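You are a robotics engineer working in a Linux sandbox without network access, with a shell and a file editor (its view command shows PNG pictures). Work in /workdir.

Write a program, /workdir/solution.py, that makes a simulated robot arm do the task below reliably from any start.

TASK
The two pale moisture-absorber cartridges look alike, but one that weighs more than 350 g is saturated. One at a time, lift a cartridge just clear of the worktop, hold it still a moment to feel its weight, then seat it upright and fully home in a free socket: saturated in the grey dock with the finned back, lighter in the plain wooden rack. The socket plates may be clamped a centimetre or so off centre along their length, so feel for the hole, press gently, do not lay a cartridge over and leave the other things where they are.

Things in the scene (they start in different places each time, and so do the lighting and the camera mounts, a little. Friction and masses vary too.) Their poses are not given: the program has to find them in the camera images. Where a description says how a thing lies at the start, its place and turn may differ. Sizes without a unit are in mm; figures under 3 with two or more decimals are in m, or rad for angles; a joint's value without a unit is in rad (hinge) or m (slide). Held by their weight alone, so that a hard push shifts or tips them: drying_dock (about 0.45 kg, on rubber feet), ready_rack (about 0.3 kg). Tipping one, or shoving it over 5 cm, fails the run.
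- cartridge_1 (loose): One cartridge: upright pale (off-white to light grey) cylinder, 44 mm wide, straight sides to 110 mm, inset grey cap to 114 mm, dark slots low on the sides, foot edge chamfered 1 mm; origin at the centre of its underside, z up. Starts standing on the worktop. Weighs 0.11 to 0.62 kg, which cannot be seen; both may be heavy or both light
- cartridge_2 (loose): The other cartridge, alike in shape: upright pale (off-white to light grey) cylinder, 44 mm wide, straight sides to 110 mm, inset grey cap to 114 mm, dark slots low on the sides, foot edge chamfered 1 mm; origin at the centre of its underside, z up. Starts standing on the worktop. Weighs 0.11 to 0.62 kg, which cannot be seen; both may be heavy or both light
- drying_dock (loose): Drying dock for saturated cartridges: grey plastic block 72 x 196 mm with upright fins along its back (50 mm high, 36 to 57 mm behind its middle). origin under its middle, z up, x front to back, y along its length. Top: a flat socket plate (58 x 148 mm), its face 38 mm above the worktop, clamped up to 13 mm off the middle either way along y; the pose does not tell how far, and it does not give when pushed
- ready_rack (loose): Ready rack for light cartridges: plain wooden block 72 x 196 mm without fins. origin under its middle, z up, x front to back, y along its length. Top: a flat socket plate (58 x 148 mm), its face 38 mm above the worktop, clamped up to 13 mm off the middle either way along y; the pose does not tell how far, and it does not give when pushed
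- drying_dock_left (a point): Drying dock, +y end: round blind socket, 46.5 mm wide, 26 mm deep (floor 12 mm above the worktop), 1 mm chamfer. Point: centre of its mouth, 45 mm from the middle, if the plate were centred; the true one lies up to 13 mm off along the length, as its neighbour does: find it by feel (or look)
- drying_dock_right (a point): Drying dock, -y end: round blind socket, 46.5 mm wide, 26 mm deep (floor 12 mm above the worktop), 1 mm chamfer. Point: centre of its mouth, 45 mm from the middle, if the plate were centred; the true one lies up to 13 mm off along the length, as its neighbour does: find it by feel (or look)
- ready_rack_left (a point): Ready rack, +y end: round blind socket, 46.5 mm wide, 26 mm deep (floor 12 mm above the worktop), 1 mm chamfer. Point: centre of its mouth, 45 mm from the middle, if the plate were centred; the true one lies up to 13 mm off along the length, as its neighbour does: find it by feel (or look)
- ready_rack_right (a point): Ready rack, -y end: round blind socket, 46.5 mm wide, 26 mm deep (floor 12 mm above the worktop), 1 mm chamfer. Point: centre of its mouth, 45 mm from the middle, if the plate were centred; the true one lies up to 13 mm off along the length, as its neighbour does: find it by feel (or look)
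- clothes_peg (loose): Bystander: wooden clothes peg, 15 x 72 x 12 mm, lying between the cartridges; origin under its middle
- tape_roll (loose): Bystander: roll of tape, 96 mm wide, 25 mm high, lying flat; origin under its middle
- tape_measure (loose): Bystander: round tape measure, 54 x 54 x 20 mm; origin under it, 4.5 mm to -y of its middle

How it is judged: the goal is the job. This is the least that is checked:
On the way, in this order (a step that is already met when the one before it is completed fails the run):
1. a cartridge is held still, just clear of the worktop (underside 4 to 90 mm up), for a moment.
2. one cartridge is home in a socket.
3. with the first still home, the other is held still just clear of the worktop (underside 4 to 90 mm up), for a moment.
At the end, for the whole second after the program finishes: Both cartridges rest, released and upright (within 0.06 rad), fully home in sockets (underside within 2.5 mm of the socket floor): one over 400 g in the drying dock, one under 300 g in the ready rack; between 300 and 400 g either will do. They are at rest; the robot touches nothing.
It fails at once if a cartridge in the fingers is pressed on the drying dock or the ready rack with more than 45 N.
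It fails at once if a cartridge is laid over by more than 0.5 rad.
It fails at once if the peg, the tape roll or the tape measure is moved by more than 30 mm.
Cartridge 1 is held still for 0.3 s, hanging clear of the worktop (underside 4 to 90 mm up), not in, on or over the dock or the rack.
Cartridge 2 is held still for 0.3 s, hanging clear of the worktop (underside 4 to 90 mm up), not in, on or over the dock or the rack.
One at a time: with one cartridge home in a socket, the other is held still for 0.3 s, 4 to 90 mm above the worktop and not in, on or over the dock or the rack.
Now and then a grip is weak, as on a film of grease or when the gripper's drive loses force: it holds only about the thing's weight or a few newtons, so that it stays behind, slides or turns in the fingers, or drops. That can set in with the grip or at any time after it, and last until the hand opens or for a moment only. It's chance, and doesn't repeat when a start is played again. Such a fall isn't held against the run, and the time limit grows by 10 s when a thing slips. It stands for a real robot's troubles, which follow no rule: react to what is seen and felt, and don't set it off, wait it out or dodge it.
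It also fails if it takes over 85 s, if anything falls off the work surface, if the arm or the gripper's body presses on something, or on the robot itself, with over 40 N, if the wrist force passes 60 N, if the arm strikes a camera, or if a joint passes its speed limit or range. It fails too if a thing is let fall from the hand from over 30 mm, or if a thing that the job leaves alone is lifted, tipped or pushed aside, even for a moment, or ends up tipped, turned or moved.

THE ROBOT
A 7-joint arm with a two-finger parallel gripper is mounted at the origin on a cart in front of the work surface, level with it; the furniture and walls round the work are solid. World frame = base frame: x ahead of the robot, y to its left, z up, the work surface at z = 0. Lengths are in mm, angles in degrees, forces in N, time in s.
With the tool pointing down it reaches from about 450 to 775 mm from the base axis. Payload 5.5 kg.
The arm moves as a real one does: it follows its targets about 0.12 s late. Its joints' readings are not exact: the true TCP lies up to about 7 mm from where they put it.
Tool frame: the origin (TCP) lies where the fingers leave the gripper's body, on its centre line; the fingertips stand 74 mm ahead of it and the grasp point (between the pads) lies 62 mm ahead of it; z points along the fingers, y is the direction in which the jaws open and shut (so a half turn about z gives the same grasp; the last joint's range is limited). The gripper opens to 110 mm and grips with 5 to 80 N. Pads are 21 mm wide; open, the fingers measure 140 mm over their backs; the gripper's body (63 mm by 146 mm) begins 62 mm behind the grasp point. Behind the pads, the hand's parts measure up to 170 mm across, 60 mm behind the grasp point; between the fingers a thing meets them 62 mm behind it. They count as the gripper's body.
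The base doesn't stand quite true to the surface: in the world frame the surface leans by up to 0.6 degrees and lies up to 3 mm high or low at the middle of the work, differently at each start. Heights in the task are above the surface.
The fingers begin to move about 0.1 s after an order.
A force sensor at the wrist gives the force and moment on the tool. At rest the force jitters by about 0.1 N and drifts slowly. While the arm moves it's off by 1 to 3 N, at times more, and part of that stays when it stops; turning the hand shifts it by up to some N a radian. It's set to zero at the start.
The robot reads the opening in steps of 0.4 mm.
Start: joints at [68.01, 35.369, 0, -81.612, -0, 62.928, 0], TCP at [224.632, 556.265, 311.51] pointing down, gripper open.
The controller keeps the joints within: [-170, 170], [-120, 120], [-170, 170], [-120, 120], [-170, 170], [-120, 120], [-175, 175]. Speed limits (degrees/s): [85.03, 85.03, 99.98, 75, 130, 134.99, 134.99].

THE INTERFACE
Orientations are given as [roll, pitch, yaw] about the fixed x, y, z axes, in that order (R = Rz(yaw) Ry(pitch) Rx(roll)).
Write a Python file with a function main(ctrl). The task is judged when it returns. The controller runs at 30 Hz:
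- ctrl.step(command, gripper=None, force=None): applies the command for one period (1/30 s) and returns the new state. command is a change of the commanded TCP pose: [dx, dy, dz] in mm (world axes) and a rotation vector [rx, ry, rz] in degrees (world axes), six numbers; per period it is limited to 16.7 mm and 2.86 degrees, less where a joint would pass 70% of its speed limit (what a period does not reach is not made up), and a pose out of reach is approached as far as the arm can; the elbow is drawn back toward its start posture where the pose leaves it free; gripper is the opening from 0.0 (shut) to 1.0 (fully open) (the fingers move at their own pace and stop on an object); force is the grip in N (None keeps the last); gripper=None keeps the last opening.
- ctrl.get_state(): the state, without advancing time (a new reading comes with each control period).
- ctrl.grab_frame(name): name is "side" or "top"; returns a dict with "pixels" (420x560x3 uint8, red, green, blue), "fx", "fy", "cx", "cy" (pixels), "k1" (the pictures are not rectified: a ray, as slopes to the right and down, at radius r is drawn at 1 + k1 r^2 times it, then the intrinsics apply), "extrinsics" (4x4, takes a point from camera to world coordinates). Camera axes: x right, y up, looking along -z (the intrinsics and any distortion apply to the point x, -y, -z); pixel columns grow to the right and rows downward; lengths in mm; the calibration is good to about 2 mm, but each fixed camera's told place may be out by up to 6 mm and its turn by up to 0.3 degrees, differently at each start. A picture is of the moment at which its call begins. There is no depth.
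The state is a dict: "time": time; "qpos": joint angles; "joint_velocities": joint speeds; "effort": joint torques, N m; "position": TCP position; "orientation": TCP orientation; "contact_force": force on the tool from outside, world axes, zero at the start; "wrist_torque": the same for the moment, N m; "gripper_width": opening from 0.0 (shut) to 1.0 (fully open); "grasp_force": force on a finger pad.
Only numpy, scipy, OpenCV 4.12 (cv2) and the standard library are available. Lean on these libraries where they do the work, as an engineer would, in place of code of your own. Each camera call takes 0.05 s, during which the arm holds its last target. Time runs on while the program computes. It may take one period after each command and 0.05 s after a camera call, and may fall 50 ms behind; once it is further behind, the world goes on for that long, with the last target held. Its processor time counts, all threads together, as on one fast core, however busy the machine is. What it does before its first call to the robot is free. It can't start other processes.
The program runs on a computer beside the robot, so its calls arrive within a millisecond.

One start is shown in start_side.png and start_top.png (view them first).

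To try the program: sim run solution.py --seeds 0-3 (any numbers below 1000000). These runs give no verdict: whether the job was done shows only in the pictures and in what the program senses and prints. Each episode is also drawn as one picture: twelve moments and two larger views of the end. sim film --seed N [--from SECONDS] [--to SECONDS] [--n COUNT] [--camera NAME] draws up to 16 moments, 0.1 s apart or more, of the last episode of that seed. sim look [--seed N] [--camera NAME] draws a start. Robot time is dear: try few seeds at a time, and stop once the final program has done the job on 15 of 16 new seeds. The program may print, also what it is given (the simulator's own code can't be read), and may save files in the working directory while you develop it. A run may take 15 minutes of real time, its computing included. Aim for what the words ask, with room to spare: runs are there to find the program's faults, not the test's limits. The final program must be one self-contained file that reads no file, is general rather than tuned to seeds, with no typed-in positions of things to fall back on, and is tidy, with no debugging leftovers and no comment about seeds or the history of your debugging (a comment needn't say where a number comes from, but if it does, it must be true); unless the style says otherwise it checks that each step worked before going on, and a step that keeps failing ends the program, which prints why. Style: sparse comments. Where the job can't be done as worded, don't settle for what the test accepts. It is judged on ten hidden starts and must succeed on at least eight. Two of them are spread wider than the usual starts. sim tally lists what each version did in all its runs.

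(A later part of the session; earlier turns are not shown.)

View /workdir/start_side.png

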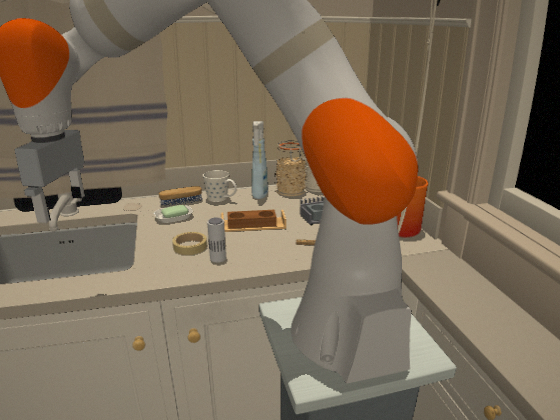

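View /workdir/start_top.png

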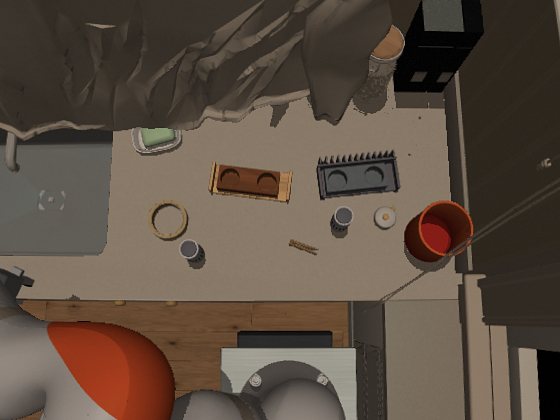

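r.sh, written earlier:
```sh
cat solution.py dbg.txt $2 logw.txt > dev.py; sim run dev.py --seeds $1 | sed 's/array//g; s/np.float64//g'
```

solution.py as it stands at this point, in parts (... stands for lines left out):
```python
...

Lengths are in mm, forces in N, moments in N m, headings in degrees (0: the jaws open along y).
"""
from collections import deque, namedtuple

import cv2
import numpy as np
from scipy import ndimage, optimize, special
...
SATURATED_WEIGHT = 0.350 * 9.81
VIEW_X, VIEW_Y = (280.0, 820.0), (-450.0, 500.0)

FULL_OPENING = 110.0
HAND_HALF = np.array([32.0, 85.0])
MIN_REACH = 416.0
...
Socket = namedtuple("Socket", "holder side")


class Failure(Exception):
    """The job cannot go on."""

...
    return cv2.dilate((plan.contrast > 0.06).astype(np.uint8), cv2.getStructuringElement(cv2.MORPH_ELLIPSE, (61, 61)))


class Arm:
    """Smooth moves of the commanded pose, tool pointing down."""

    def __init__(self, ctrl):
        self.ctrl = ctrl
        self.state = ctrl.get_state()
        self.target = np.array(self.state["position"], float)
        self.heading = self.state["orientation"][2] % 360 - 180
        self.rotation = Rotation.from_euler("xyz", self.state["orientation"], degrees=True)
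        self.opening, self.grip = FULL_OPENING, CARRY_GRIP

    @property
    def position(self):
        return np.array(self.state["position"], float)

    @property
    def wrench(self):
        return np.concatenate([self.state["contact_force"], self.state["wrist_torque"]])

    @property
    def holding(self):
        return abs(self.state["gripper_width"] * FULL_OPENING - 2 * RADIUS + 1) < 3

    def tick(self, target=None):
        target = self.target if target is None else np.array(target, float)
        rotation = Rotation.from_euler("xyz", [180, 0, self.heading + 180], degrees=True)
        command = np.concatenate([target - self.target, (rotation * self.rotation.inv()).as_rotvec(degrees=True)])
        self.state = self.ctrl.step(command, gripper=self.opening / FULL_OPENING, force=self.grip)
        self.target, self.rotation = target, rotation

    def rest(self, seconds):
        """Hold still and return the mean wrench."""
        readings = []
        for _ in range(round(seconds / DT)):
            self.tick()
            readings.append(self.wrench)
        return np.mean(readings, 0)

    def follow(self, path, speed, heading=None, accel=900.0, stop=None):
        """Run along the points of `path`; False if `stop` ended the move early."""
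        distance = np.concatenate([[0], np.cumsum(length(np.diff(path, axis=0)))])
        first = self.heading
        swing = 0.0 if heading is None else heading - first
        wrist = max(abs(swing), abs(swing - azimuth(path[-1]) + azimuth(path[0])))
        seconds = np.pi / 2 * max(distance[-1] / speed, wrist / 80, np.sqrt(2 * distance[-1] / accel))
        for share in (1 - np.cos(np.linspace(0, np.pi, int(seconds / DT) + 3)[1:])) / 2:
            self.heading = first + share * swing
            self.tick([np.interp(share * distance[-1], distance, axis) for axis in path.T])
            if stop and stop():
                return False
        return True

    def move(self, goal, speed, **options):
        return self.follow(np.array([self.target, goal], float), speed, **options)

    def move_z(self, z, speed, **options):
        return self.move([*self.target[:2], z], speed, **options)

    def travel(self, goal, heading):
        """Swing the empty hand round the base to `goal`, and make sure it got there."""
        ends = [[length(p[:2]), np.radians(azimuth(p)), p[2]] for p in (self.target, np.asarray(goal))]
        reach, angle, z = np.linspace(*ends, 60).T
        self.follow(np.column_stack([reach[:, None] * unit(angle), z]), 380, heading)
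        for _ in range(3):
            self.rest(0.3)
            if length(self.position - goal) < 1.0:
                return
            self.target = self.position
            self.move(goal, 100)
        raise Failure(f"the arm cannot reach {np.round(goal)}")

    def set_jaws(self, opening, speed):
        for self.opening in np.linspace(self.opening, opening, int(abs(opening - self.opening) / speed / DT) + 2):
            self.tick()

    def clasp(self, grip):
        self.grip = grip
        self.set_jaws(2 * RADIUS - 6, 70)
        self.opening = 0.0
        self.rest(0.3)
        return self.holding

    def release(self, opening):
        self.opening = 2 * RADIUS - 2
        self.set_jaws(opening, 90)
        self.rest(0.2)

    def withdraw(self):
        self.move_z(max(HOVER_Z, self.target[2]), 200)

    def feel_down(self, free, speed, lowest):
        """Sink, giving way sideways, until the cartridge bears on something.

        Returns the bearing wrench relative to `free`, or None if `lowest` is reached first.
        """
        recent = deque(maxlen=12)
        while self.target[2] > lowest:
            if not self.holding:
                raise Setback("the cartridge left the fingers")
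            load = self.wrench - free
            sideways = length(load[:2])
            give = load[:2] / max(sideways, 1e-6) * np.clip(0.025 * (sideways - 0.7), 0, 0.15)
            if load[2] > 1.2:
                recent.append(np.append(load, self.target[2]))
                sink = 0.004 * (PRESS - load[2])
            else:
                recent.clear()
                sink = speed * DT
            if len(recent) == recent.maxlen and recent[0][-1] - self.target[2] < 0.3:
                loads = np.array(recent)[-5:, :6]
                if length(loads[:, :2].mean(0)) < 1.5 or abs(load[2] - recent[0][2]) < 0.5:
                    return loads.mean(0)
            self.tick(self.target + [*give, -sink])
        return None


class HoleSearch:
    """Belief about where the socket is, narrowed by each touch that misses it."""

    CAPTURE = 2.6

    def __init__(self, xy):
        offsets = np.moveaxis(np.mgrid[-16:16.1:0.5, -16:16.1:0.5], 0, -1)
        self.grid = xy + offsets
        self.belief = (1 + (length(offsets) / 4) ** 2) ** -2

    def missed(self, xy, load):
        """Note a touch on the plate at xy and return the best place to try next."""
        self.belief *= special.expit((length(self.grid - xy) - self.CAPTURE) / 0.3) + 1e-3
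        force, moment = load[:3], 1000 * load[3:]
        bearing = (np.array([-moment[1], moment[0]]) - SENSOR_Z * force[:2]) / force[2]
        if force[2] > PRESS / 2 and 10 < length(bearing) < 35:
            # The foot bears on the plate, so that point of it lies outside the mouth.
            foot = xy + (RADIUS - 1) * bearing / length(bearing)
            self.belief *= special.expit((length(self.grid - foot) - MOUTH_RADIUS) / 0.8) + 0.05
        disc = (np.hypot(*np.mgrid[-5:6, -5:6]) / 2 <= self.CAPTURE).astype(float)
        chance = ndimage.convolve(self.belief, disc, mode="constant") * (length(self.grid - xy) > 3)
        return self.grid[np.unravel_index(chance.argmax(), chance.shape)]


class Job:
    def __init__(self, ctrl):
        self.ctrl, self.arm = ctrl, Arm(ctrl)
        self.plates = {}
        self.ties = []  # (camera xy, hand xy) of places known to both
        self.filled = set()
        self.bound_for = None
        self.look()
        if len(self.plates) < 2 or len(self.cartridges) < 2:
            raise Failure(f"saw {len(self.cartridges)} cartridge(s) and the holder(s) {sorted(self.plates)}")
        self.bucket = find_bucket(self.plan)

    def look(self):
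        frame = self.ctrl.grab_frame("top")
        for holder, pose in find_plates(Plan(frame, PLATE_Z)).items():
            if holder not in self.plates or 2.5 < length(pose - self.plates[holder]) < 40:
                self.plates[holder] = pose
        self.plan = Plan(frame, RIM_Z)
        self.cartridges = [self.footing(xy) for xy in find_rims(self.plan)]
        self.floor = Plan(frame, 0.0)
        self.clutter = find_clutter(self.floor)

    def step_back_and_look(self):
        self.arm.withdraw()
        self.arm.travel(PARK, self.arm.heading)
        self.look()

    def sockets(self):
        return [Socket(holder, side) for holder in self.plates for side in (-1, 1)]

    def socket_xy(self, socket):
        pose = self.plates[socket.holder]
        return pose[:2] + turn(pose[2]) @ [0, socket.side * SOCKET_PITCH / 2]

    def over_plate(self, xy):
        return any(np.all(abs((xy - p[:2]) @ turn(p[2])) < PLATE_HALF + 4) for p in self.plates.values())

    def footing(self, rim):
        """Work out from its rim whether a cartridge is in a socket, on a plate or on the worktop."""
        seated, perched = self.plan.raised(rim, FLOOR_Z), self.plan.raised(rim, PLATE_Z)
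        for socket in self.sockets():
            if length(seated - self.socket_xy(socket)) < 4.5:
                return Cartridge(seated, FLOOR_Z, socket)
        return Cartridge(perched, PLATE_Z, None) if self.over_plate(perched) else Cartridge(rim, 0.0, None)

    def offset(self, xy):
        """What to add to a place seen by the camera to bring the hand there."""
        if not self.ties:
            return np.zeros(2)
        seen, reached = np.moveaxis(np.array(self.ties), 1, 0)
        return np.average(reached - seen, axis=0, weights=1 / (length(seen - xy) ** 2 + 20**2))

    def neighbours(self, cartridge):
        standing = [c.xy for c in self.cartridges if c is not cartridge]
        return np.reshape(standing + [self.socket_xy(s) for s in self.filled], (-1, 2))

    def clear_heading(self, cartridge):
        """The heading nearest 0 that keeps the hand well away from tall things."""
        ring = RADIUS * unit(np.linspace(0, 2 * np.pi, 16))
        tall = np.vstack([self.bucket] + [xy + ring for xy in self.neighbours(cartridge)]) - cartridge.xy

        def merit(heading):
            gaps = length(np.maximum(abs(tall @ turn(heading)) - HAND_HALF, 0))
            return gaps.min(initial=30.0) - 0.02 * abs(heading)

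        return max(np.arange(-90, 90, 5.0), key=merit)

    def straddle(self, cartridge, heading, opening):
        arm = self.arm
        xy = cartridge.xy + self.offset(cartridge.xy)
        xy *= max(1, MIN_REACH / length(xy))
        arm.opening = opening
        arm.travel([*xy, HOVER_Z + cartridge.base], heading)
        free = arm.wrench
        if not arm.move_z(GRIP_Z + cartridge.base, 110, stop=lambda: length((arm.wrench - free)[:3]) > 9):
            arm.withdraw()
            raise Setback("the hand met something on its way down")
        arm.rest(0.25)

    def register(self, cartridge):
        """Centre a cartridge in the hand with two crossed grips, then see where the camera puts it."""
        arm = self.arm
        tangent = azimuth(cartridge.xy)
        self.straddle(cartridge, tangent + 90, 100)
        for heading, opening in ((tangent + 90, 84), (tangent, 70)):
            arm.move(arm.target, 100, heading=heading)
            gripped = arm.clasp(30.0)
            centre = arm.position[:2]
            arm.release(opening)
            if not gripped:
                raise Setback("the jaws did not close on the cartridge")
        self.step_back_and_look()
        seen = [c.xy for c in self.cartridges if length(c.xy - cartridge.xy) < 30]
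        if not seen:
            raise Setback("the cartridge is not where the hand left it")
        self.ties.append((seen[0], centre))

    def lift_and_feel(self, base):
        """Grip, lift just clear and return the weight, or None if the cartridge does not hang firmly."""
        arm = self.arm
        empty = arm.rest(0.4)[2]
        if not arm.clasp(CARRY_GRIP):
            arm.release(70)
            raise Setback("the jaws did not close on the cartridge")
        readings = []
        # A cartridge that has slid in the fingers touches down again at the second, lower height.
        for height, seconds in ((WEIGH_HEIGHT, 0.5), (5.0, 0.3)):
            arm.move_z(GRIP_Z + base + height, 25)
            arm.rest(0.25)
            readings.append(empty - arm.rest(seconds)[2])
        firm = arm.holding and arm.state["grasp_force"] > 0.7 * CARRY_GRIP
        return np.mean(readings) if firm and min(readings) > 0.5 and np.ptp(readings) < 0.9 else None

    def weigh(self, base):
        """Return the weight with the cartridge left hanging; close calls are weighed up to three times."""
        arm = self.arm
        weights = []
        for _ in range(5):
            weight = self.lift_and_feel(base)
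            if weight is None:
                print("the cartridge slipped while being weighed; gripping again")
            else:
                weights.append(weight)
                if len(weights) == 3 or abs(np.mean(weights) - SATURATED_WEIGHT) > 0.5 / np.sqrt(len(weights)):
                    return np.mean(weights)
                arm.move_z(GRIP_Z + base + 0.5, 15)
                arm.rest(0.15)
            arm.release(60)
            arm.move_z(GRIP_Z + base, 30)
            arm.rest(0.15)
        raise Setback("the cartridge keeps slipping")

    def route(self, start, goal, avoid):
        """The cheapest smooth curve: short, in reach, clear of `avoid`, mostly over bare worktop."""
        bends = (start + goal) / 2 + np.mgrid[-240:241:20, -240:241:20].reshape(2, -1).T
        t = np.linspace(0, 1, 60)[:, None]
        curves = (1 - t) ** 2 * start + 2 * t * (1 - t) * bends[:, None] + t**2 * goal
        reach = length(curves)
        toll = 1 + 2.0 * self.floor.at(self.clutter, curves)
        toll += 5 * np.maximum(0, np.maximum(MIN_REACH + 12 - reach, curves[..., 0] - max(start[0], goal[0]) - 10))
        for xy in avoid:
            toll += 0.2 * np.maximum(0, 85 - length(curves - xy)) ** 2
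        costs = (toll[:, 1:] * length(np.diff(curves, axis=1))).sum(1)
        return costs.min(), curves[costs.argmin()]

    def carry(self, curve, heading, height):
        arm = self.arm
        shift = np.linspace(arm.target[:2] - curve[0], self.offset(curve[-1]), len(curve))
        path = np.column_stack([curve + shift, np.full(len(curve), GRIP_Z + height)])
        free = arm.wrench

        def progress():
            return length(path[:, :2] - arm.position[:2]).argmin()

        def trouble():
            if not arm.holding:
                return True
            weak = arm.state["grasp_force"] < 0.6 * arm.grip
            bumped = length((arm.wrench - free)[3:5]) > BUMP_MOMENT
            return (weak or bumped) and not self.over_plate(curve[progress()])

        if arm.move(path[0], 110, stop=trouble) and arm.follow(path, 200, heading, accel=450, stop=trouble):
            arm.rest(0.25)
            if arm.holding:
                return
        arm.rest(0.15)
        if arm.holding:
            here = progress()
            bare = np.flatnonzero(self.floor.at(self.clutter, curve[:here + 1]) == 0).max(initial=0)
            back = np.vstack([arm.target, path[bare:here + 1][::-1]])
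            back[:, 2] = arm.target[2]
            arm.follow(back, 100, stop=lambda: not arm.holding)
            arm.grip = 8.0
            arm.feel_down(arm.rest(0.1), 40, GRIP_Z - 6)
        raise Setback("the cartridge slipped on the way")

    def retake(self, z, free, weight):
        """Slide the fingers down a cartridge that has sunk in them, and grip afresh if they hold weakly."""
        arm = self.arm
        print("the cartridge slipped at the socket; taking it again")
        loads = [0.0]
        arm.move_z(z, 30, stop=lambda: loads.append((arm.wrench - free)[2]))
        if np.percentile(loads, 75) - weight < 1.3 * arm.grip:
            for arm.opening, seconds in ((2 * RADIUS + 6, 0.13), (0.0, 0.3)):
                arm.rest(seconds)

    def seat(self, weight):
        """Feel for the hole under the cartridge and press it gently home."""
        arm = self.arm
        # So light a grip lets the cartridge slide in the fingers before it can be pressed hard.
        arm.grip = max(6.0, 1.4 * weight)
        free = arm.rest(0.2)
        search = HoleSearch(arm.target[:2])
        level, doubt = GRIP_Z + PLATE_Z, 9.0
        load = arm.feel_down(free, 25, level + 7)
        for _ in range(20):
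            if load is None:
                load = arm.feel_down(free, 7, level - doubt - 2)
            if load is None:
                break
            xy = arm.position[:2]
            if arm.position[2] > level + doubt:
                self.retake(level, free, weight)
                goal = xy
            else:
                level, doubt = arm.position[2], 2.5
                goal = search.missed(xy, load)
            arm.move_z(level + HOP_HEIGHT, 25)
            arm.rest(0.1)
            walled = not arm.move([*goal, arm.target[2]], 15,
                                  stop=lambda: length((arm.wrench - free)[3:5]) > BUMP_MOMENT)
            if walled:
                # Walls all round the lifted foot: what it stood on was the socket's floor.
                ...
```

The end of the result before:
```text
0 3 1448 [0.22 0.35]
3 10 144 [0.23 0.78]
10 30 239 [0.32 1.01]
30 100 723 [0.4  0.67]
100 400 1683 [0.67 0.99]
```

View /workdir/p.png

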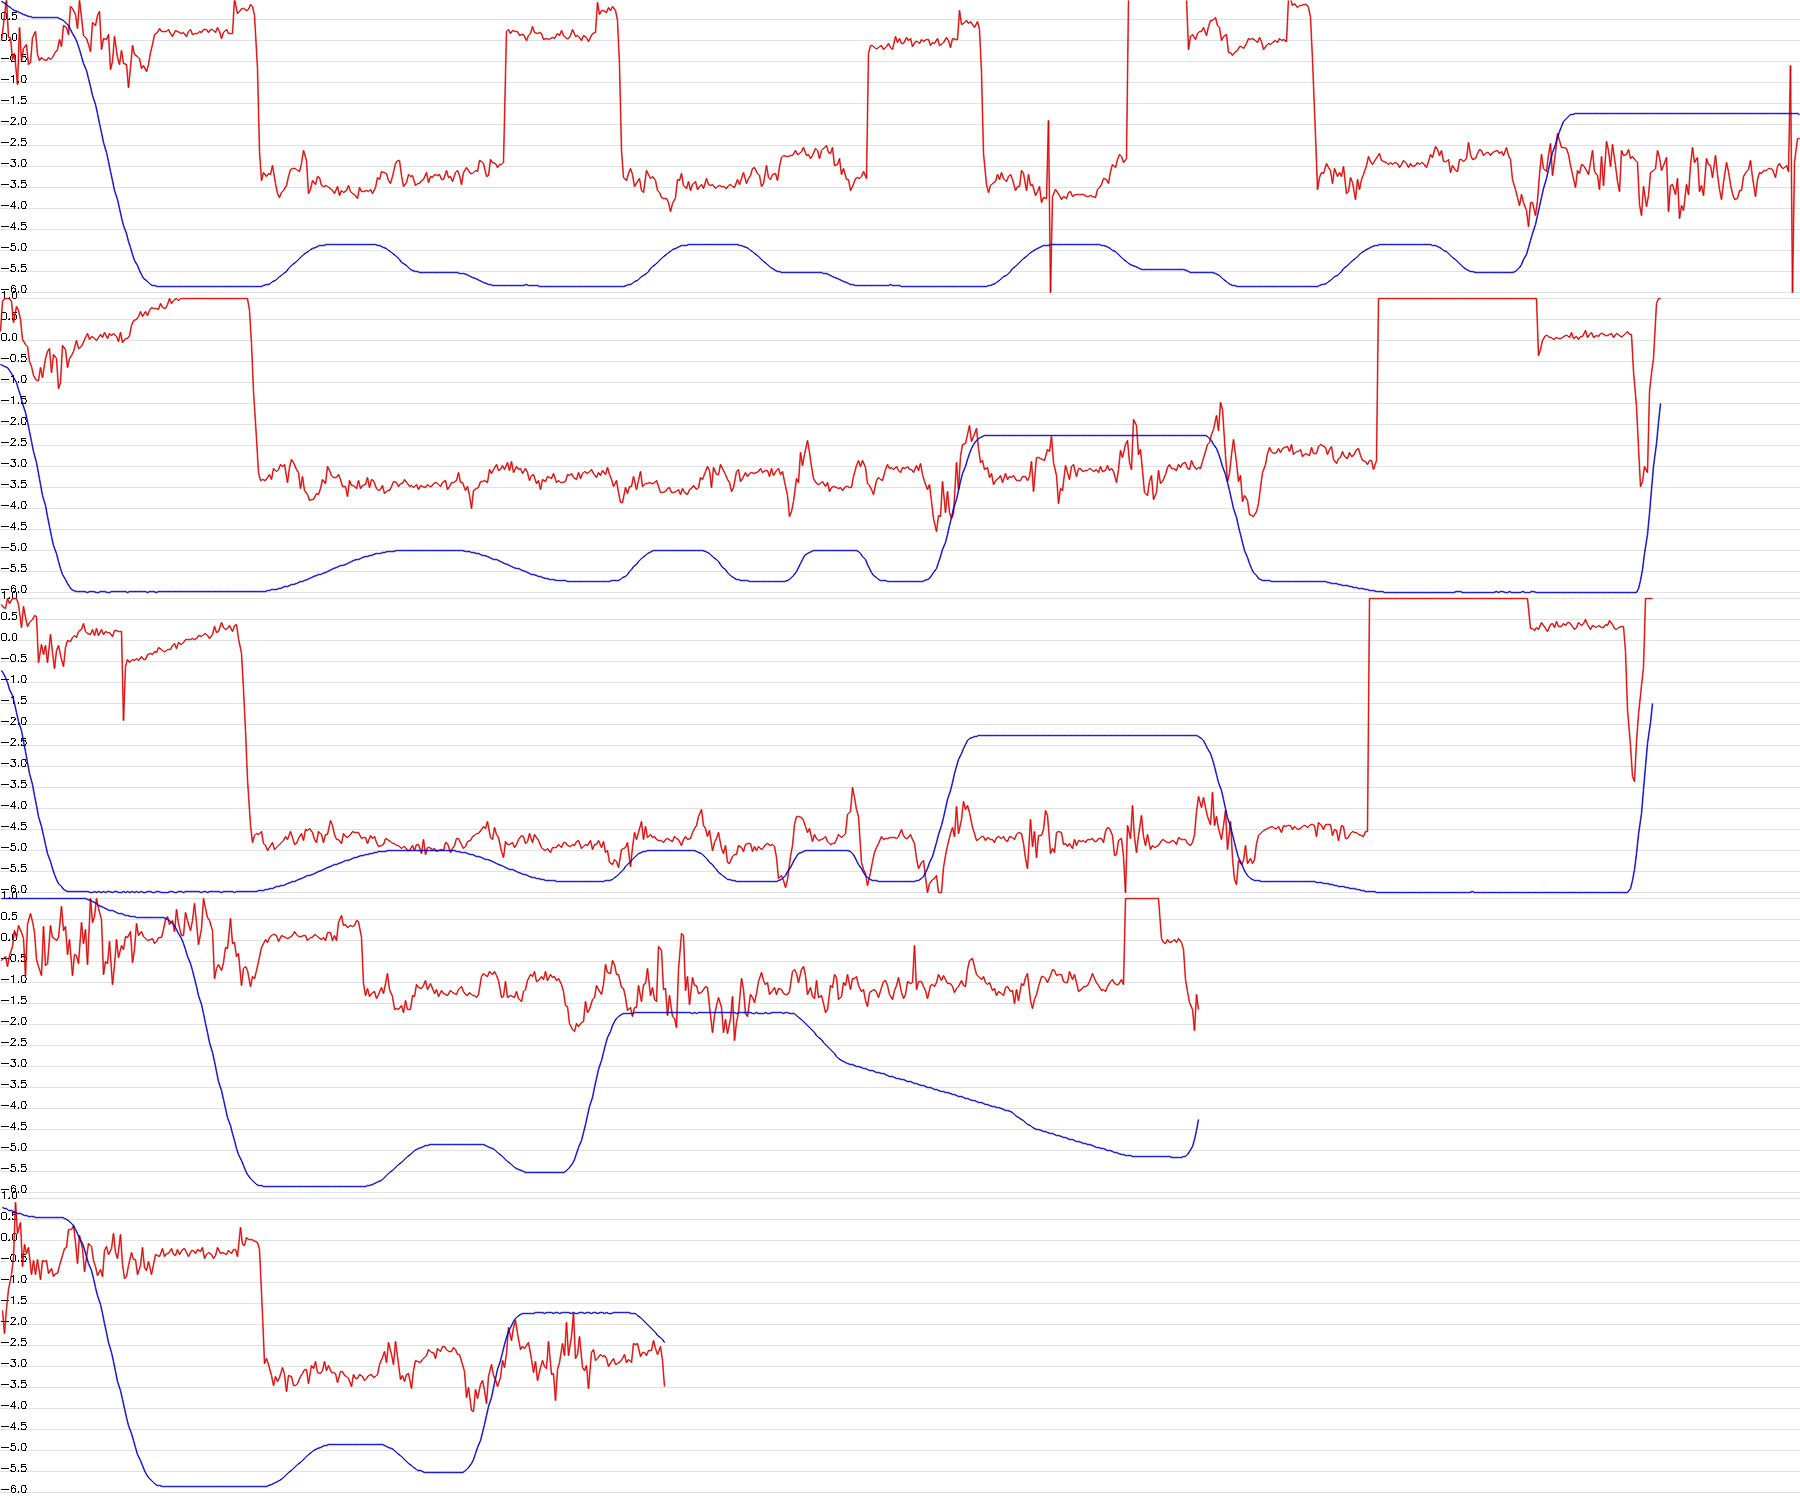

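```bash
cd /workdir; python3 - <<'E'
s=open('solution.py').read()
head=s[:s.index('class Arm:')]
head=head.replace('''from collections import deque, namedtuple
''','''from collections import deque, namedtuple
from dataclasses import dataclass
''')
a=head.index('FULL_OPENING = 110.0');b=head.index('class Failure')
head=head[:a]+'''FULL_OPENING, HELD_OPENING = 110.0, 42.9
HAND_HALF = np.array([32.0, 85.0])
MIN_REACH = 416.0
GRIP_Z = 136.0  # TCP above the underside of a held cartridge
SENSOR_Z = GRIP_Z + 80.0  # likewise the point that moments are taken about
HOVER_Z = 230.0
PARK = np.array([260.0, 450.0, 250.0])
WEIGH_HEIGHT, CARRY_HEIGHT = 22.0, 62.0
GRIP = 12.0  # holds any cartridge, yet lets it slide in the fingers before it can be pressed hard
TOUCH, PRESS = 1.5, 8.0
BUMP_MOMENT = 0.4

Socket = namedtuple("Socket", "holder side")


@dataclass(eq=False)
class Cartridge:
    xy: np.ndarray
    base: float = 0.0
    socket: Socket = None


'''+head[b:]
body='''class Arm:
    """Smooth moves of the commanded pose, tool pointing down."""

    def __init__(self, ctrl):
        self.ctrl = ctrl
        self.state = ctrl.get_state()
        self.target = np.array(self.state["position"], float)
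        self.heading = self.state["orientation"][2] % 360 - 180
        self.rotation = Rotation.from_euler("xyz", self.state["orientation"], degrees=True)
        self.opening = FULL_OPENING

    @property
    def position(self):
        return np.array(self.state["position"], float)

    @property
    def wrench(self):
        return np.concatenate([self.state["contact_force"], self.state["wrist_torque"]])

    @property
    def width(self):
        return self.state["gripper_width"] * FULL_OPENING

    @property
    def holding(self):
        return abs(self.width - HELD_OPENING) < 3

    def tick(self, target=None):
        target = self.target if target is None else np.array(target, float)
        rotation = Rotation.from_euler("xyz", [180, 0, self.heading + 180], degrees=True)
        command = np.concatenate([target - self.target, (rotation * self.rotation.inv()).as_rotvec(degrees=True)])
        self.state = self.ctrl.step(command, gripper=self.opening / FULL_OPENING, force=GRIP)
        self.target, self.rotation = target, rotation

    def rest(self, seconds):
        """Hold still and return the mean wrench."""
        readings = []
        for _ in range(round(seconds / DT)):
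            self.tick()
            readings.append(self.wrench)
        return np.mean(readings, 0)

    def follow(self, path, speed, heading=None, ramp=0.3, stop=None):
        """Run along the points of `path`; False if `stop` ended the move early."""
        distance = np.concatenate([[0], np.cumsum(length(np.diff(path, axis=0)))])
        first = self.heading
        swing = 0.0 if heading is None else heading - first
        wrist = max(abs(swing), abs(swing - azimuth(path[-1]) + azimuth(path[0])))
        seconds = max(distance[-1] / speed, wrist / 80)
        pace = np.convolve(np.ones(int(seconds / DT) + 1), np.hanning(round(ramp / DT) + 2)[1:-1])
        for share in np.cumsum(pace) / pace.sum():
            self.heading = first + share * swing
            self.tick([np.interp(share * distance[-1], distance, axis) for axis in path.T])
            if stop and stop():
                return False
        return True

    def move(self, goal, speed, **options):
        return self.follow(np.array([self.target, goal], float), speed, **options)

    def move_z(self, z, speed, **options):
        return self.move([*self.target[:2], z], speed, **options)

    def travel(self, goal, heading):
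        """Swing the empty hand round the base to `goal`, and make sure it got there."""
        ends = [[length(p[:2]), np.radians(azimuth(p)), p[2]] for p in (self.target, np.asarray(goal))]
        reach, angle, z = np.linspace(*ends, 60).T
        self.follow(np.column_stack([reach[:, None] * unit(angle), z]), 360, heading, ramp=0.55)
        for _ in range(3):
            self.rest(0.25)
            if length(self.position - goal) < 1.5:
                return
            self.target = self.position
            self.move(goal, 100)
        raise Failure(f"the arm cannot reach {np.round(goal)}")

    def clasp(self):
        """Close slowly; return how far off centre, along the jaws, the first finger met the cartridge."""
        across = unit(np.radians(self.heading))
        moments, shift = deque([self.wrench[3:5] @ across], maxlen=3), None
        for opening in [*np.arange(self.opening, HELD_OPENING - 3, -50 * DT), *np.zeros(6)]:
            self.opening = opening
            self.tick()
            moment = self.wrench[3:5] @ across
            if shift is None and self.state["grasp_force"] > 0.06:
                shift = np.sign(moment - np.mean(moments)) * (self.width - HELD_OPENING) / 2
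            moments.append(moment)
        if shift is None or not self.holding:
            self.release(80)
            raise Setback("the jaws did not close on the cartridge")
        return shift * unit(np.radians(self.heading + 90))

    def release(self, opening):
        for self.opening in np.linspace(HELD_OPENING, opening, 7):
            self.tick()
        self.rest(0.15)

    def withdraw(self):
        self.move_z(max(HOVER_Z, self.target[2]), 250)


class Calibration:
    """Gaussian-process estimate of what to add to a place seen by the camera to bring the hand there."""

    def __init__(self):
        self.notes = []

    @staticmethod
    def covariance(a, b):
        def modes(p):
            return np.column_stack([6 * np.eye(2), 0.007 * turn(90) @ p, 0.004 * p, 3.5 * p / length(p)])

        return modes(a) @ modes(b).T + 1.5 * np.exp(-length(a - b) ** 2 / (2 * 200**2)) * np.eye(2)

    def note(self, seen, reached, direction, doubt):
        self.notes.append((np.array(seen), direction, direction @ (reached - seen), doubt))

    def to_hand(self, xy):
        if not self.notes:
            return np.array(xy)
        places, directions, values, doubts = zip(*self.notes)
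        pairs = list(zip(places, directions))
        among = np.array([[u @ self.covariance(a, b) @ v for b, v in pairs] for a, u in pairs])
        towards = np.column_stack([self.covariance(xy, b) @ v for b, v in pairs])
        return xy + towards @ np.linalg.solve(among + np.diag(np.square(doubts)), values)


#SEAT
class Job:
    def __init__(self, ctrl):
        self.ctrl, self.arm = ctrl, Arm(ctrl)
        self.calibration = Calibration()
        self.plates = {}
        self.filled = set()
        self.bound_for = None
        self.look()
        if len(self.plates) < 2 or len(self.cartridges) < 2:
            raise Failure(f"saw {len(self.cartridges)} cartridge(s) and the holder(s) {sorted(self.plates)}")
        self.bucket = find_bucket(self.plan)

    def look(self):
        frame = self.ctrl.grab_frame("top")
        for holder, pose in find_plates(Plan(frame, PLATE_Z)).items():
            if holder not in self.plates or 2.5 < length(pose - self.plates[holder]) < 40:
                self.plates[holder] = pose
        self.plan = Plan(frame, RIM_Z)
        self.cartridges = [self.footing(xy) for xy in find_rims(self.plan)]
        self.floor = Plan(frame, 0.0)
        self.clutter = find_clutter(self.floor)

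    def step_back_and_look(self):
        self.arm.withdraw()
        self.arm.travel(PARK, self.arm.heading)
        self.look()

    def sockets(self):
        return [Socket(holder, side) for holder in self.plates for side in (-1, 1)]

    def socket_xy(self, socket):
        pose = self.plates[socket.holder]
        return pose[:2] + turn(pose[2]) @ [0, socket.side * SOCKET_PITCH / 2]

    def over_plate(self, xy):
        return any(np.all(abs((xy - p[:2]) @ turn(p[2])) < PLATE_HALF + 4) for p in self.plates.values())

    def footing(self, rim):
        """Work out from its rim whether a cartridge is in a socket, on a plate or on the worktop."""
        seated, perched = self.plan.raised(rim, FLOOR_Z), self.plan.raised(rim, PLATE_Z)
        for socket in self.sockets():
            if length(seated - self.socket_xy(socket)) < 4.5:
                return Cartridge(seated, FLOOR_Z, socket)
        return Cartridge(perched, PLATE_Z) if self.over_plate(perched) else Cartridge(rim)

    def neighbours(self, cartridge):
        standing = [c.xy for c in self.cartridges if c is not cartridge and c.socket not in self.filled]
        return standing + [self.socket_xy(s) for s in self.filled]

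    def headings(self, cartridge):
        """Two headings clear of tall things: one up to a quarter turn from the other, which is nearest 0."""
        ring = RADIUS * unit(np.linspace(0, 2 * np.pi, 16))
        tall = np.vstack([self.bucket] + [xy + ring for xy in self.neighbours(cartridge)]) - cartridge.xy

        def gap(heading):
            return length(np.maximum(abs(tall @ turn(heading)) - HAND_HALF, 0)).min(initial=20.0)

        main = max(np.arange(-90, 90, 5.0), key=lambda h: gap(h) - 0.01 * abs(h))
        sweeps = []
        for step in (5, -5):
            crossed = main
            while abs(crossed - main) < 90 and abs(crossed + step) <= 110 and gap(crossed + step) >= 15:
                crossed += step
            sweeps.append(crossed)
        return max(sweeps, key=lambda h: abs(h - main) - 0.01 * abs(h - self.arm.heading)), main

    def grip_place(self, cartridge):
        xy = self.calibration.to_hand(cartridge.xy)
        return xy * max(1, MIN_REACH / length(xy))

    def straddle(self, cartridge, heading, opening):
        arm = self.arm
        arm.withdraw()
        arm.opening = opening
        arm.travel([*self.grip_place(cartridge), HOVER_Z + cartridge.base], heading)
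        free = arm.wrench
        if not arm.move_z(GRIP_Z + cartridge.base, 130, stop=lambda: length((arm.wrench - free)[:3]) > 9):
            raise Setback("the hand met something on its way down")

    def grip(self, cartridge):
        """Close on a cartridge; where the fingers meet it ties the camera's view to the hand."""
        cartridge.xy = cartridge.xy - self.arm.clasp()
        jaws = unit(np.radians(self.arm.heading + 90))
        self.calibration.note(cartridge.xy, self.arm.position[:2], jaws, 0.5)

    def approach(self, cartridge, touch_across):
        """Bring the open jaws round a cartridge, if asked after a grip across it, which centres it."""
        arm = self.arm
        crossed, main = self.headings(cartridge)
        opening = 76 if self.calibration.notes else 92
        if not touch_across or abs(crossed - main) < 30:
            self.straddle(cartridge, main, opening if touch_across else 66)
            return
        self.straddle(cartridge, crossed, opening)
        self.grip(cartridge)
        arm.release(opening - 8)
        arm.move([*self.grip_place(cartridge), arm.target[2]], 50, heading=main)

    def weigh(self, cartridge):
        """Grip, lift just clear and feel the weight; leaves the cartridge at carrying height."""
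        arm = self.arm
        standing = GRIP_Z + cartridge.base
        for _ in range(3):
            arm.rest(0.2)
            empty = arm.rest(0.25)[2]
            self.grip(cartridge)
            readings = []
            for z, speed, seconds in ((standing + 1.2, 10, 0.2), (standing + WEIGH_HEIGHT, 50, 0.5),
                                      (max(standing + WEIGH_HEIGHT, GRIP_Z + CARRY_HEIGHT), 100, 0.2)):
                arm.move_z(z, speed)
                arm.rest(0.2)
                readings.append(empty - arm.rest(seconds)[2])
                firm = arm.holding and arm.state["grasp_force"] > 0.7 * GRIP and readings[-1] > 0.4
                if not firm:
                    break
            # The sensor's error changes as the arm moves, so the reading at lift-off counts most.
            if firm and abs(np.mean(readings[1:]) - readings[0]) < 0.75:
                return np.average(readings, weights=[4, 1, 1])
            print("the cartridge slipped while being weighed; gripping again")
            self.set_down(standing)
            arm.move_z(standing, 80)
        raise Setback("the cartridge keeps slipping")

    def set_down(self, standing):
        arm = self.arm
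        if arm.holding:
            free = arm.rest(0.1)[2]
            arm.move_z(standing - 3, 30, stop=lambda: arm.wrench[2] - free > 2.5 or not arm.holding)
        arm.release(70)

    def route(self, start, goal, avoid):
        """The cheapest smooth curve: short, in reach, clear of `avoid`, mostly over bare worktop."""
        bends = (start + goal) / 2 + np.mgrid[-240:241:20, -240:241:20].reshape(2, -1).T
        t = np.linspace(0, 1, 60)[:, None]
        curves = (1 - t) ** 2 * start + 2 * t * (1 - t) * bends[:, None] + t**2 * goal
        too_near, too_far = MIN_REACH + 12 - length(curves), curves[..., 0] - max(start[0], goal[0]) - 10
        toll = 1 + 2.0 * self.floor.at(self.clutter, curves) + 5 * np.maximum(0, np.maximum(too_near, too_far))
        for xy in avoid:
            toll += 0.2 * np.maximum(0, 85 - length(curves - xy)) ** 2
        costs = (toll[:, 1:] * length(np.diff(curves, axis=1))).sum(1)
        return costs.min(), curves[costs.argmin()]

    def carry(self, curve, heading):
        arm = self.arm
        shift = np.linspace(arm.target[:2] - curve[0], self.calibration.to_hand(curve[-1]) - curve[-1], len(curve))
        path = np.column_stack([curve + shift, np.full(len(curve), arm.target[2])])
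        free = arm.wrench

        def progress():
            return length(path[:, :2] - arm.position[:2]).argmin()

        def trouble():
            weak = arm.state["grasp_force"] < 0.6 * GRIP
            bumped = length((arm.wrench - free)[3:5]) > BUMP_MOMENT
            return not arm.holding or (weak or bumped) and not self.over_plate(curve[progress()])

        arrived = arm.follow(path, 180, heading, ramp=0.7, stop=trouble)
        arm.rest(0.2)
        if arrived and arm.holding:
            return
        if arm.holding:
            here = progress()
            bare = np.flatnonzero(self.floor.at(self.clutter, curve[:here + 1]) == 0).max(initial=0)
            arm.follow(np.vstack([arm.target, path[bare:here + 1][::-1]]), 100, stop=lambda: not arm.holding)
        self.set_down(GRIP_Z)
        raise Setback("the cartridge slipped on the way")

    def transfer(self, cartridge):
        arm = self.arm
        weight = self.weigh(cartridge)
        self.bound_for = holder = "dock" if weight > SATURATED_WEIGHT else "rack"
        print(f"cartridge weighs {weight / 9.81 * 1000:.0f} g: to the {holder}")
        routes = {s: self.route(cartridge.xy, self.socket_xy(s), self.neighbours(cartridge))
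                  for s in self.sockets() if s.holder == holder and s not in self.filled}
        socket = min(routes, key=lambda s: routes[s][0])
        self.carry(routes[socket][1], self.plates[holder][2])
        plain = seat(arm, weight)
        reached = arm.position[:2]
        arm.release(58)
        cartridge.socket = socket
        if plain:
            for direction in np.eye(2):
                self.calibration.note(self.socket_xy(socket), reached, direction, 1.0)
        if self.filled or not plain:
            self.step_back_and_look()
            if any(c.socket is None and length(c.xy - self.socket_xy(socket)) < 40 for c in self.cartridges):
                print("the cartridge is not home")
                return
        self.filled.add(socket)

    def run(self):
        touched = set()
        for _ in range(7):
            self.filled |= {c.socket for c in self.cartridges if c.socket and c.socket.holder == self.bound_for}
            waiting = [c for c in self.cartridges if c.socket not in self.filled]
            if len(self.filled) == 2 and not waiting:
                return
            if not waiting:
                raise Failure("a cartridge is neither home nor to be seen upright")
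            cartridge = max(waiting, key=lambda c: (c.base, c not in touched, c.xy[1]))
            try:
                calibrated = len(self.calibration.notes) >= 3
                first = not self.calibration.notes
                self.approach(cartridge, touch_across=not calibrated or cartridge.base > 0)
                touched.add(cartridge)
                if first:
                    self.grip(cartridge)
                    self.arm.release(66)
                else:
                    self.transfer(cartridge)
            except Setback as setback:
                print(f"setback: {setback}")
                self.step_back_and_look()
        raise Failure("too many setbacks")


def main(ctrl):
    try:
        Job(ctrl).run()
        print("both cartridges are home")
    except Failure as failure:
        print(f"stopped: {failure}")
'''
open('solution.py','w').write(head+body)
E
cat > dbg.txt <<'E'


np.set_printoptions(precision=1, suppress=True)
def _wrap(cls, name, after):
    f = getattr(cls, name)
    def g(s, *a, **k):
        r = f(s, *a, **k); after(s, r, *a); return r
    setattr(cls, name, g)
_wrap(Job, 'look', lambda s, r: print('  t%.1f look' % s.ctrl.get_state()['time'], [(c.xy, c.base, c.socket and (c.socket[0], c.xy - s.socket_xy(c.socket))) for c in s.cartridges]))
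_wrap(Job, 'grip', lambda s, r, c: print('  t%.1f grip h%.0f' % (s.arm.state['time'], s.arm.heading), c.xy, 'off', s.calibration.to_hand(c.xy) - c.xy))
_wrap(Job, 'carry', lambda s, r, c, *a: print('  t%.1f carried' % s.arm.state['time'], c[-1], 'off', s.arm.target[:2] - c[-1]))
E
cat > probe.txt <<'E'
def seat(arm, weight):
    c=arm.target[:2].copy();top=GRIP_Z+45
    arm.move_z(top,40)
    pts=[(9,0)]+[(x,y if i%2 else -y) for i,x in enumerate((4,2,0,-2,-4)) for y in (-4,-2,0,2,4)]+[(-7,0),(0,7),(0,-7),(7,0)]
    level=None
    for p in pts:
        arm.move([*(c+p),top],25,ramp=.13);free=arm.rest(.2);hit=False
        while arm.target[2]>(GRIP_Z+30 if level is None else level-3.5):
            arm.tick(arm.target-[0,0,4*DT])
            if arm.wrench[2]-free[2]>1.5: hit=True;break
        if hit:
            arm.rest(.13);l=arm.rest(.13)-free;z=arm.position[2]
            if level is None: level=z;top=z+1.2;print('level',level-GRIP_Z)
            print(p,'dz %.2f'%(z-level),l[:3],'M/F',np.array([-l[4],l[3]])*1000/l[2],'bearing',(np.array([-l[4],l[3]])*1000-SENSOR_Z*l[:2])/l[2])
        else: print(p,'IN',(arm.wrench-free)[:3])
        arm.move_z(top,30,ramp=.13)
    raise Failure('probe done')
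E
bash r.sh 0-3 probe.txt
```

```text
seed 0: ran (65.15 s, 0.67 s of it while the program computed)
  peaks (forces smoothed over 0.04 s; joint_speed as a share of its limit): {'wrist_N': 10.57, 'joint_speed': 0.55}
  printed:
      t0.7 look [(([465.8,  16.3]), 0.0, None), (([524.7, 268.5]), 0.0, None)]
      t5.3 grip h90 [530.9 268.5] off [-6.3 -0. ]
      t8.2 grip h0 [530.9 263.7] off [-6.3  4.7]
      t13.3 grip h90 [463.3  16.3] off [-3.   4.5]
      t16.3 grip h0 [463.3  16.4] off [-3.   4.3]
    cartridge weighs 157 g: to the rack
      t21.4 carried [576.3 -99. ] off [-2.1  5.4]
    level 37.651150283691976
    (9, 0) dz 0.00 [-2.9  0.7 10.9] M/F [-48.7  12.5] bearing [ 8.1 -0.8]
    (4, 4) dz -0.03 [-1.9 -0.2 10.2] M/F [-38.5   9.5] bearing [ 0.9 12.8]
    (4, 2) dz -0.09 [-1.4  0.3  7.8] M/F [-42.6  12.5] bearing [-5.   5.1]
    (4, 0) dz -0.60 [-0.   0.1  0.2] M/F [-602.1  -13.4] bearing [-592.5 -165.2]
    (4, -2) dz -0.24 [-1.6  1.3  7.5] M/F [-42.8  15. ] bearing [  4.1 -21.5]
    (4, -4) dz -0.04 [-1.9  1.1  9.8] M/F [-35.8  14.7] bearing [ 6.6 -8.5]
    (2, -4) dz -0.14 [-0.6  1.4  9.8] M/F [-19.5  16.7] bearing [ -5.3 -13.3]
    (2, -2) IN [ 0.2  0.2 -0.2]
    (2, 0) IN [-0.2 -0.5  0. ]
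    (2, 2) dz -0.44 [ 0.2 -1.8  0.5] M/F [   5.9 -791.5] bearing [-66.7  36.9]
    (2, 4) dz -0.03 [-0.7 -0.4  8.8] M/F [-26.6   8.8] bearing [-10.5  18.7]
    (0, 4) dz -0.03 [-0.6 -0.   8.5] M/F [-17.7  13.3] bearing [-3.2 13.6]
    (0, 2) dz -0.20 [0.2 0.4 7.4] M/F [ 1.8 17.1] bearing [-3.4  5.5]
    (0, 0) IN [ 0.6 -0.2  0.3]
    (0, -2) dz -0.28 [0.5 0.4 5.8] M/F [11.8 11.4] bearing [-8.9 -3. ]
    (0, -4) dz -0.13 [-0.1  1.2  9.1] M/F [-8.  18.3] bearing [ -6.2 -10.1]
    (-2, -4) dz -0.14 [0.2 1.1 9.2] M/F [-3.6 18.7] bearing [-8.1 -8.2]
    (-2, -2) dz -0.16 [0.8 0.6 8. ] M/F [11.5 15.7] bearing [-10.    0.7]
    (-2, 0) dz -0.18 [1.3 0.7 7.6] M/F [18.1 16.6] bearing [-18.9  -3.4]
    (-2, 2) dz -0.14 [ 0.8 -0.3  8.4] M/F [ 6.5 12.5] bearing [-14.   19.3]
    (-2, 4) dz -0.05 [-0.5 -0.3  7.9] M/F [-13.3  12.7] bearing [ 0.3 19.8]
    (-4, 4) dz -0.02 [ 0.1 -0.2  8. ] M/F [-10.3  13. ] bearing [-12.1  19.2]
    (-4, 2) dz -0.13 [0.3 0.  8.9] M/F [ 1.1 16.4] bearing [-6.6 16. ]
    (-4, 0) dz -0.10 [0.6 0.7 8.3] M/F [10.3 19.9] bearing [-5.   1.2]
    (-4, -2) dz -0.12 [0.6 0.8 8.3] M/F [ 8.2 20.1] bearing [-7.1  0.5]
    (-4, -4) dz -0.15 [0.3 1.5 9.6] M/F [-3.1 20.5] bearing [-10.  -14.4]
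    (-7, 0) dz -0.14 [0.9 0.7 9.1] M/F [ 3.4 18.4] bearing [-17.2   2. ]
    (0, 7) dz -0.05 [-1.8 -0.5 10. ] M/F [-34.2   9.9] bearing [ 5.6 20.1]
    (0, -7) dz -0.09 [-1.3  1.9 11.1] M/F [-28.8  21.2] bearing [ -3.9 -15.5]
    (7, 0) dz 0.01 [-2.8  0.1 11.3] M/F [-50.   10.5] bearing [4.4 7.8]
    stopped: probe done
    log /workdir/logs/011.pkl
seed 1: ran (65.62 s, 0.67 s of it while the program computed)
  peaks (forces smoothed over 0.04 s; joint_speed as a share of its limit): {'wrist_N': 6.47, 'joint_speed': 0.54}
  printed:
      t0.7 look [(([523.3, 199.7]), 0.0, None), (([ 519.7, -135.5]), 0.0, None)]
      t5.4 grip h90 [519.5 199.7] off [3.9 0. ]
      t8.3 grip h0 [519.5 200.2] off [ 3.9 -0.5]
      t13.6 grip h90 [ 516.5 -135.5] off [ 6.7 -1.3]
      t16.6 grip h0 [ 516.5 -133.8] off [ 6.7 -2.9]
    cartridge weighs 235 g: to the rack
      t22.3 carried [661.5  71.4] off [ 5.4 -0.8]
    level 36.967580597521334
    (9, 0) dz 0.00 [-1.6 -0.7  8.6] M/F [-44.9 -12.9] bearing [-3.8  4.9]
    (4, 4) dz 0.11 [-0.9 -1.2  7.7] M/F [-27.8 -13.4] bearing [-3.  19.1]
    (4, 2) dz -0.08 [-1.  -0.5  6.1] M/F [-42.   -4.9] bearing [-8.3 13.2]
    (4, 0) dz -0.47 [-1.2  0.1  4.8] M/F [-40.6  -4.8] bearing [13.  -7.5]
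    (4, -2) dz -0.23 [-1.4  0.2  7.1] M/F [-44.1  -8.7] bearing [ -1.3 -16.1]
    (4, -4) dz -0.18 [-1.9  0.4  8.2] M/F [-44.4  -8.5] bearing [  6.5 -18. ]
    (2, -4) dz -0.19 [-0.7 -0.   7.5] M/F [-25.7 -14.7] bearing [ -5.7 -14. ]
    (2, -2) dz -0.35 [-0.5 -0.   6.5] M/F [-20.9 -17. ] bearing [ -5.4 -16. ]
    (2, 0) IN [-0.1  0.  -0.3]
    (2, 2) IN [ 0.5  0.  -0.1]
    (2, 4) dz 0.08 [-0.6 -1.   7.5] M/F [-21.1 -12.3] bearing [-3.6 15.9]
    (0, 4) dz 0.12 [ 0.1 -0.7  7.5] M/F [-11.4 -11.5] bearing [-13.    7.8]
    (0, 2) dz -0.10 [ 0.2 -0.4  5.2] M/F [ 2.9 -4.5] bearing [-5.2 12.6]
    (0, 0) IN [ 0.9  0.  -0.1]
    (0, -2) dz -0.20 [ 0.4 -0.1  6. ] M/F [ -1.4 -11.4] bearing [-14.1  -8.5]
    (0, -4) dz -0.16 [-0.5  0.3  7.3] M/F [ -8.8 -11.1] bearing [  5.9 -20.8]
    (-2, -4) dz -0.09 [ 0.5 -0.3  6.1] M/F [  9.3 -13. ] bearing [-8.5 -2.8]
    (-2, -2) dz -0.08 [ 0.6 -0.4  5.9] M/F [ 11.8 -14.8] bearing [-9.2 -1.5]
    (-2, 0) dz -0.06 [ 0.7 -0.9  6.5] M/F [  8.7 -13.5] bearing [-15.6  14.7]
    (-2, 2) dz 0.06 [ 0.5 -0.5  6.1] M/F [  1.5 -13.9] bearing [-15.5   5.3]
    (-2, 4) dz 0.13 [-0.2 -1.   7.6] M/F [-11.8 -14.1] bearing [-6.1 14.5]
    (-4, 4) dz 0.13 [-0.1 -0.8  8.1] M/F [-10.7 -12.2] bearing [-9.2  9.3]
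    (-4, 2) dz 0.08 [ 0.1 -0.6  6.9] M/F [ -3.1 -10.9] bearing [-4.7  6.5]
    (-4, 0) dz 0.05 [ 0.6 -0.2  6.2] M/F [ 3.8 -9.6] bearing [-18.4  -1.1]
    (-4, -2) dz 0.07 [ 0.5 -0.5  5.7] M/F [  8.8 -10.4] bearing [-12.    7.5]
    (-4, -4) dz -0.04 [ 0.7 -0.1  7. ] M/F [  9.2 -11. ] bearing [-11.2  -6.4]
    (-7, 0) dz 0.13 [ 0.1 -0.9  7.3] M/F [ -1.2 -14.9] bearing [-3.4 10.4]
    (0, 7) dz 0.15 [-1.  -1.1  8.5] M/F [-26.1 -15. ] bearing [-1.4 12.7]
    (0, -7) dz -0.09 [-0.4  0.2  8.1] M/F [-17.9  -9.3] bearing [ -6.7 -15.2]
    (7, 0) dz -0.04 [-2.  -0.5  8.4] M/F [-49.5 -11.6] bearing [2.4 1.8]
    stopped: probe done
    log /workdir/logs/012.pkl
seed 2: ran (64.68 s, 0.67 s of it while the program computed)
  peaks (forces smoothed over 0.04 s; joint_speed as a share of its limit): {'wrist_N': 10.24, 'joint_speed': 0.52}
  printed:
      t0.7 look [(([418.7, 141.7]), 0.0, None), (([ 476.4, -125.6]), 0.0, None)]
      t5.4 grip h90 [423.2 141.7] off [-4.6 -0.1]
      t8.3 grip h0 [423.2 138.7] off [-4.6  2.9]
      t13.6 grip h90 [ 475.  -125.6] off [-2.6  3.5]
      t16.6 grip h0 [ 475.  -125.7] off [-2.6  3.7]
    cartridge weighs 252 g: to the rack
      t21.2 carried [ 561.4 -136.9] off [-2.5  4.1]
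    level 38.33166506261847
    (9, 0) dz 0.00 [-2.1  0.1 12.7] M/F [-34.4   4.9] bearing [0.8 2.4]
    (4, 4) dz 0.13 [-1.1 -0.7 10.2] M/F [-22.8   0. ] bearing [-0.1 15.8]
    (4, 2) dz 0.09 [-1.5 -0.5  9.4] M/F [-28.4   5.2] bearing [ 7.1 15.9]
    (4, 0) dz -0.08 [-1.7  0.4  8.9] M/F [-42.5   8.5] bearing [-1.1 -0.2]
    (4, -2) dz -0.14 [-2.4  0.2  7.7] M/F [-48.2   1.6] bearing [18.2 -3.1]
    (4, -4) dz -0.15 [-2.3  1.2 11. ] M/F [-41.8  10.4] bearing [  2.6 -12.7]
    (2, -4) dz -0.21 [-0.9  1.2  8. ] M/F [-30.    6.2] bearing [ -6.2 -26.9]
    (2, -2) IN [ 0.1 -0.3  0.2]
    (2, 0) IN [-0.1 -0.1 -0.2]
    (2, 2) dz 0.04 [-0.6 -1.   8. ] M/F [-17.7  -2.2] bearing [-0.7 25. ]
    (2, 4) dz 0.12 [-0.9 -1.1 10.2] M/F [-20.2  -2.3] bearing [-2.1 22. ]
    (0, 4) dz 0.10 [-0.4 -0.3  9.3] M/F [-13.2  -2.7] bearing [-3.2  4.6]
    (0, 2) dz 0.05 [ 0.1 -0.6  7.2] M/F [-0.6 -0.9] bearing [-3.4 17.4]
    (0, 0) IN [-0.1 -0.1  0. ]
    (0, -2) IN [ 0.1 -0.   0. ]
    (0, -4) dz -0.24 [0.  0.9 7.7] M/F [-9.1  2.6] bearing [ -9.4 -23.5]
    (-2, -4) dz -0.16 [0.9 0.5 8.7] M/F [ 4.5 -0.4] bearing [-18.4 -12.1]
    (-2, -2) dz -0.08 [ 0.6 -0.3  6.4] M/F [13.8 -6.5] bearing [-5.4  3.2]
    (-2, 0) dz -0.06 [ 0.8 -0.3  7.2] M/F [15.1 -7.6] bearing [-7.6  2.1]
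    (-2, 2) dz 0.07 [ 0.2 -0.6  7.5] M/F [ 3.2 -6.5] bearing [-1.8 10.8]
    (-2, 4) dz 0.09 [-0.3 -0.4  8.8] M/F [-8.2 -5.1] bearing [-0.6  5.5]
    (-4, 4) dz 0.10 [ 0.3 -0.6  8.7] M/F [-6.  -2.8] bearing [-12.5  10.9]
    (-4, 2) dz 0.06 [ 0.3 -0.2  7. ] M/F [ 2.2 -5.2] bearing [-6.  -0.3]
    (-4, 0) dz -0.04 [ 0.8 -0.6  8.1] M/F [11.7 -4.6] bearing [-10.3  11.3]
    (-4, -2) dz -0.04 [ 1.2 -0.1  7.7] M/F [15.  -2.2] bearing [-19.4   1. ]
    (-4, -4) dz -0.05 [ 0.7 -0.2  7.2] M/F [10.4 -0.9] bearing [-11.9   4.9]
    (-7, 0) dz 0.03 [ 0.7 -0.9  8.6] M/F [ 8.2 -7.8] bearing [-9.1 15.9]
    (0, 7) dz 0.13 [-1.  -0.8 10.6] M/F [-22.8  -2. ] bearing [-2.7 14.7]
    (0, -7) dz -0.14 [-0.6  0.9 10.3] M/F [-21.1   8.3] bearing [-7.7 -9.7]
    (7, 0) dz 0.05 [-1.9 -0.1  9.7] M/F [-37.9   3.8] bearing [4.6 7. ]
    stopped: probe done
    log /workdir/logs/010.pkl
seed 3: ran (66.16 s, 0.64 s of it while the program computed)
  peaks (forces smoothed over 0.04 s; joint_speed as a share of its limit): {'wrist_N': 12.26, 'joint_speed': 0.53}
  printed:
      t0.7 look [(([435.9, -91.4]), 0.0, None), (([492.9,  44.9]), 0.0, None)]
      t5.8 grip h90 [491.6  44.9] off [1.3 0. ]
      t8.6 grip h0 [491.6  36.1] off [1.3 8.8]
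      t13.7 grip h90 [435.2 -91.4] off [2.5 8.3]
      t16.7 grip h0 [435.2 -91.5] off [2.5 8.4]
    cartridge weighs 105 g: to the rack
      t22.9 carried [476.  254.4] off [-0.   8.7]
    level 39.68716105231053
    (9, 0) dz 0.00 [-2.4 -1.8 12.4] M/F [-36.5 -27.1] bearing [4.7 4.7]
    (4, 4) dz -0.01 [-1.5 -2.  11.1] M/F [-30.8 -28.5] bearing [-1.5 11.4]
    (4, 2) dz -0.07 [-2.2 -1.1 10.3] M/F [-40.6 -23.7] bearing [4.7 0.1]
    (4, 0) dz -0.04 [-2.3 -0.7 10.1] M/F [-44.8 -20.8] bearing [ 4.  -4.8]
    (4, -2) dz -0.10 [-3.  -0.6 12.6] M/F [-44.9 -22. ] bearing [  6.4 -11.5]
    (4, -4) dz -0.11 [-2.5 -1.  13. ] M/F [-39.5 -28.2] bearing [  2.3 -11.4]
    (2, -4) dz -0.13 [-1.7 -0.  12.2] M/F [-34.6 -22.5] bearing [ -3.8 -22.3]
    (2, -2) dz -0.16 [-2.2 -0.5 11.6] M/F [-40.7 -23.6] bearing [ -0.3 -13.6]
    (2, 0) dz -0.17 [-2.2 -1.1 11.1] M/F [-43.2 -24.9] bearing [-0.1 -3.9]
    (2, 2) dz -0.19 [-2.5 -1.4 11.1] M/F [-45.7 -26.8] bearing [3.4 1. ]
    (2, 4) dz -0.04 [-2.3 -1.8 10.3] M/F [-35.2 -30.9] bearing [12.9  7.7]
    (0, 4) dz -0.11 [-1.  -0.8  7.3] M/F [-28.4 -22.5] bearing [0.3 0.5]
    (0, 2) IN [ 0.1 -0.  -0.2]
    (0, 0) dz -0.39 [-1.4  0.3  7.2] M/F [-40.8 -17.6] bearing [  2.  -25.8]
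    (0, -2) dz -0.18 [-1.7 -0.2 10.2] M/F [-32.3 -21. ] bearing [  4.2 -17.4]
    (0, -4) dz -0.11 [-1.5 -0.3 10.9] M/F [-27.7 -23.7] bearing [  1.2 -17.8]
    (-2, -4) dz -0.12 [-0.3 -0.9 10.2] M/F [-14.5 -28.8] bearing [ -7.5 -10.1]
    (-2, -2) dz -0.26 [-0.8 -0.6 11.4] M/F [-19.4 -27.6] bearing [ -3.4 -17. ]
    (-2, 0) IN [0.1 1.5 0.9]
    (-2, 2) IN [ 0.   0.1 -0. ]
    (-2, 4) dz -0.41 [ 0.1 -1.   0.4] M/F [  77.2 -638.7] bearing [  28.3 -147.9]
    (-4, 4) dz -0.06 [ 0.6 -1.3  7.5] M/F [  7.3 -35.4] bearing [-8.8  3.7]
    (-4, 2) dz -0.29 [ 0.4 -0.4  4.4] M/F [ 13.3 -33.4] bearing [ -4.4 -13.1]
    (-4, 0) dz -0.21 [ 0.5 -0.5  7.4] M/F [  4.7 -29.2] bearing [-11.  -14.6]
    (-4, -2) dz -0.14 [ 0.5 -0.5  9.3] M/F [ -0.9 -30.2] bearing [-12.4 -19.6]
    (-4, -4) dz -0.17 [ 0.1 -0.5  9.9] M/F [ -2.7 -31. ] bearing [ -3.9 -20.7]
    (-7, 0) dz -0.08 [ 0.7 -1.3  7.9] M/F [ 12.3 -38.8] bearing [-7.6 -4.2]
    (0, 7) dz 0.09 [-0.6 -2.   9.1] M/F [-16.1 -34.4] bearing [-1.  12.2]
    (0, -7) dz -0.11 [-1.3 -0.3 11.7] M/F [-22.8 -24.7] bearing [  2.  -18.7]
    (7, 0) dz -0.01 [-2.5 -1.9 12.2] M/F [-39.8 -26.9] bearing [5.  6.3]
    stopped: probe done
    log /workdir/logs/009.pkl
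seed 0 drawn, picture: /workdir/pics/film_37_0.png
seed 1 drawn, picture: /workdir/pics/film_37_1.png
seed 2 drawn, picture: /workdir/pics/film_37_2.png
seed 3 drawn, picture: /workdir/pics/film_37_3.png
4 run
```

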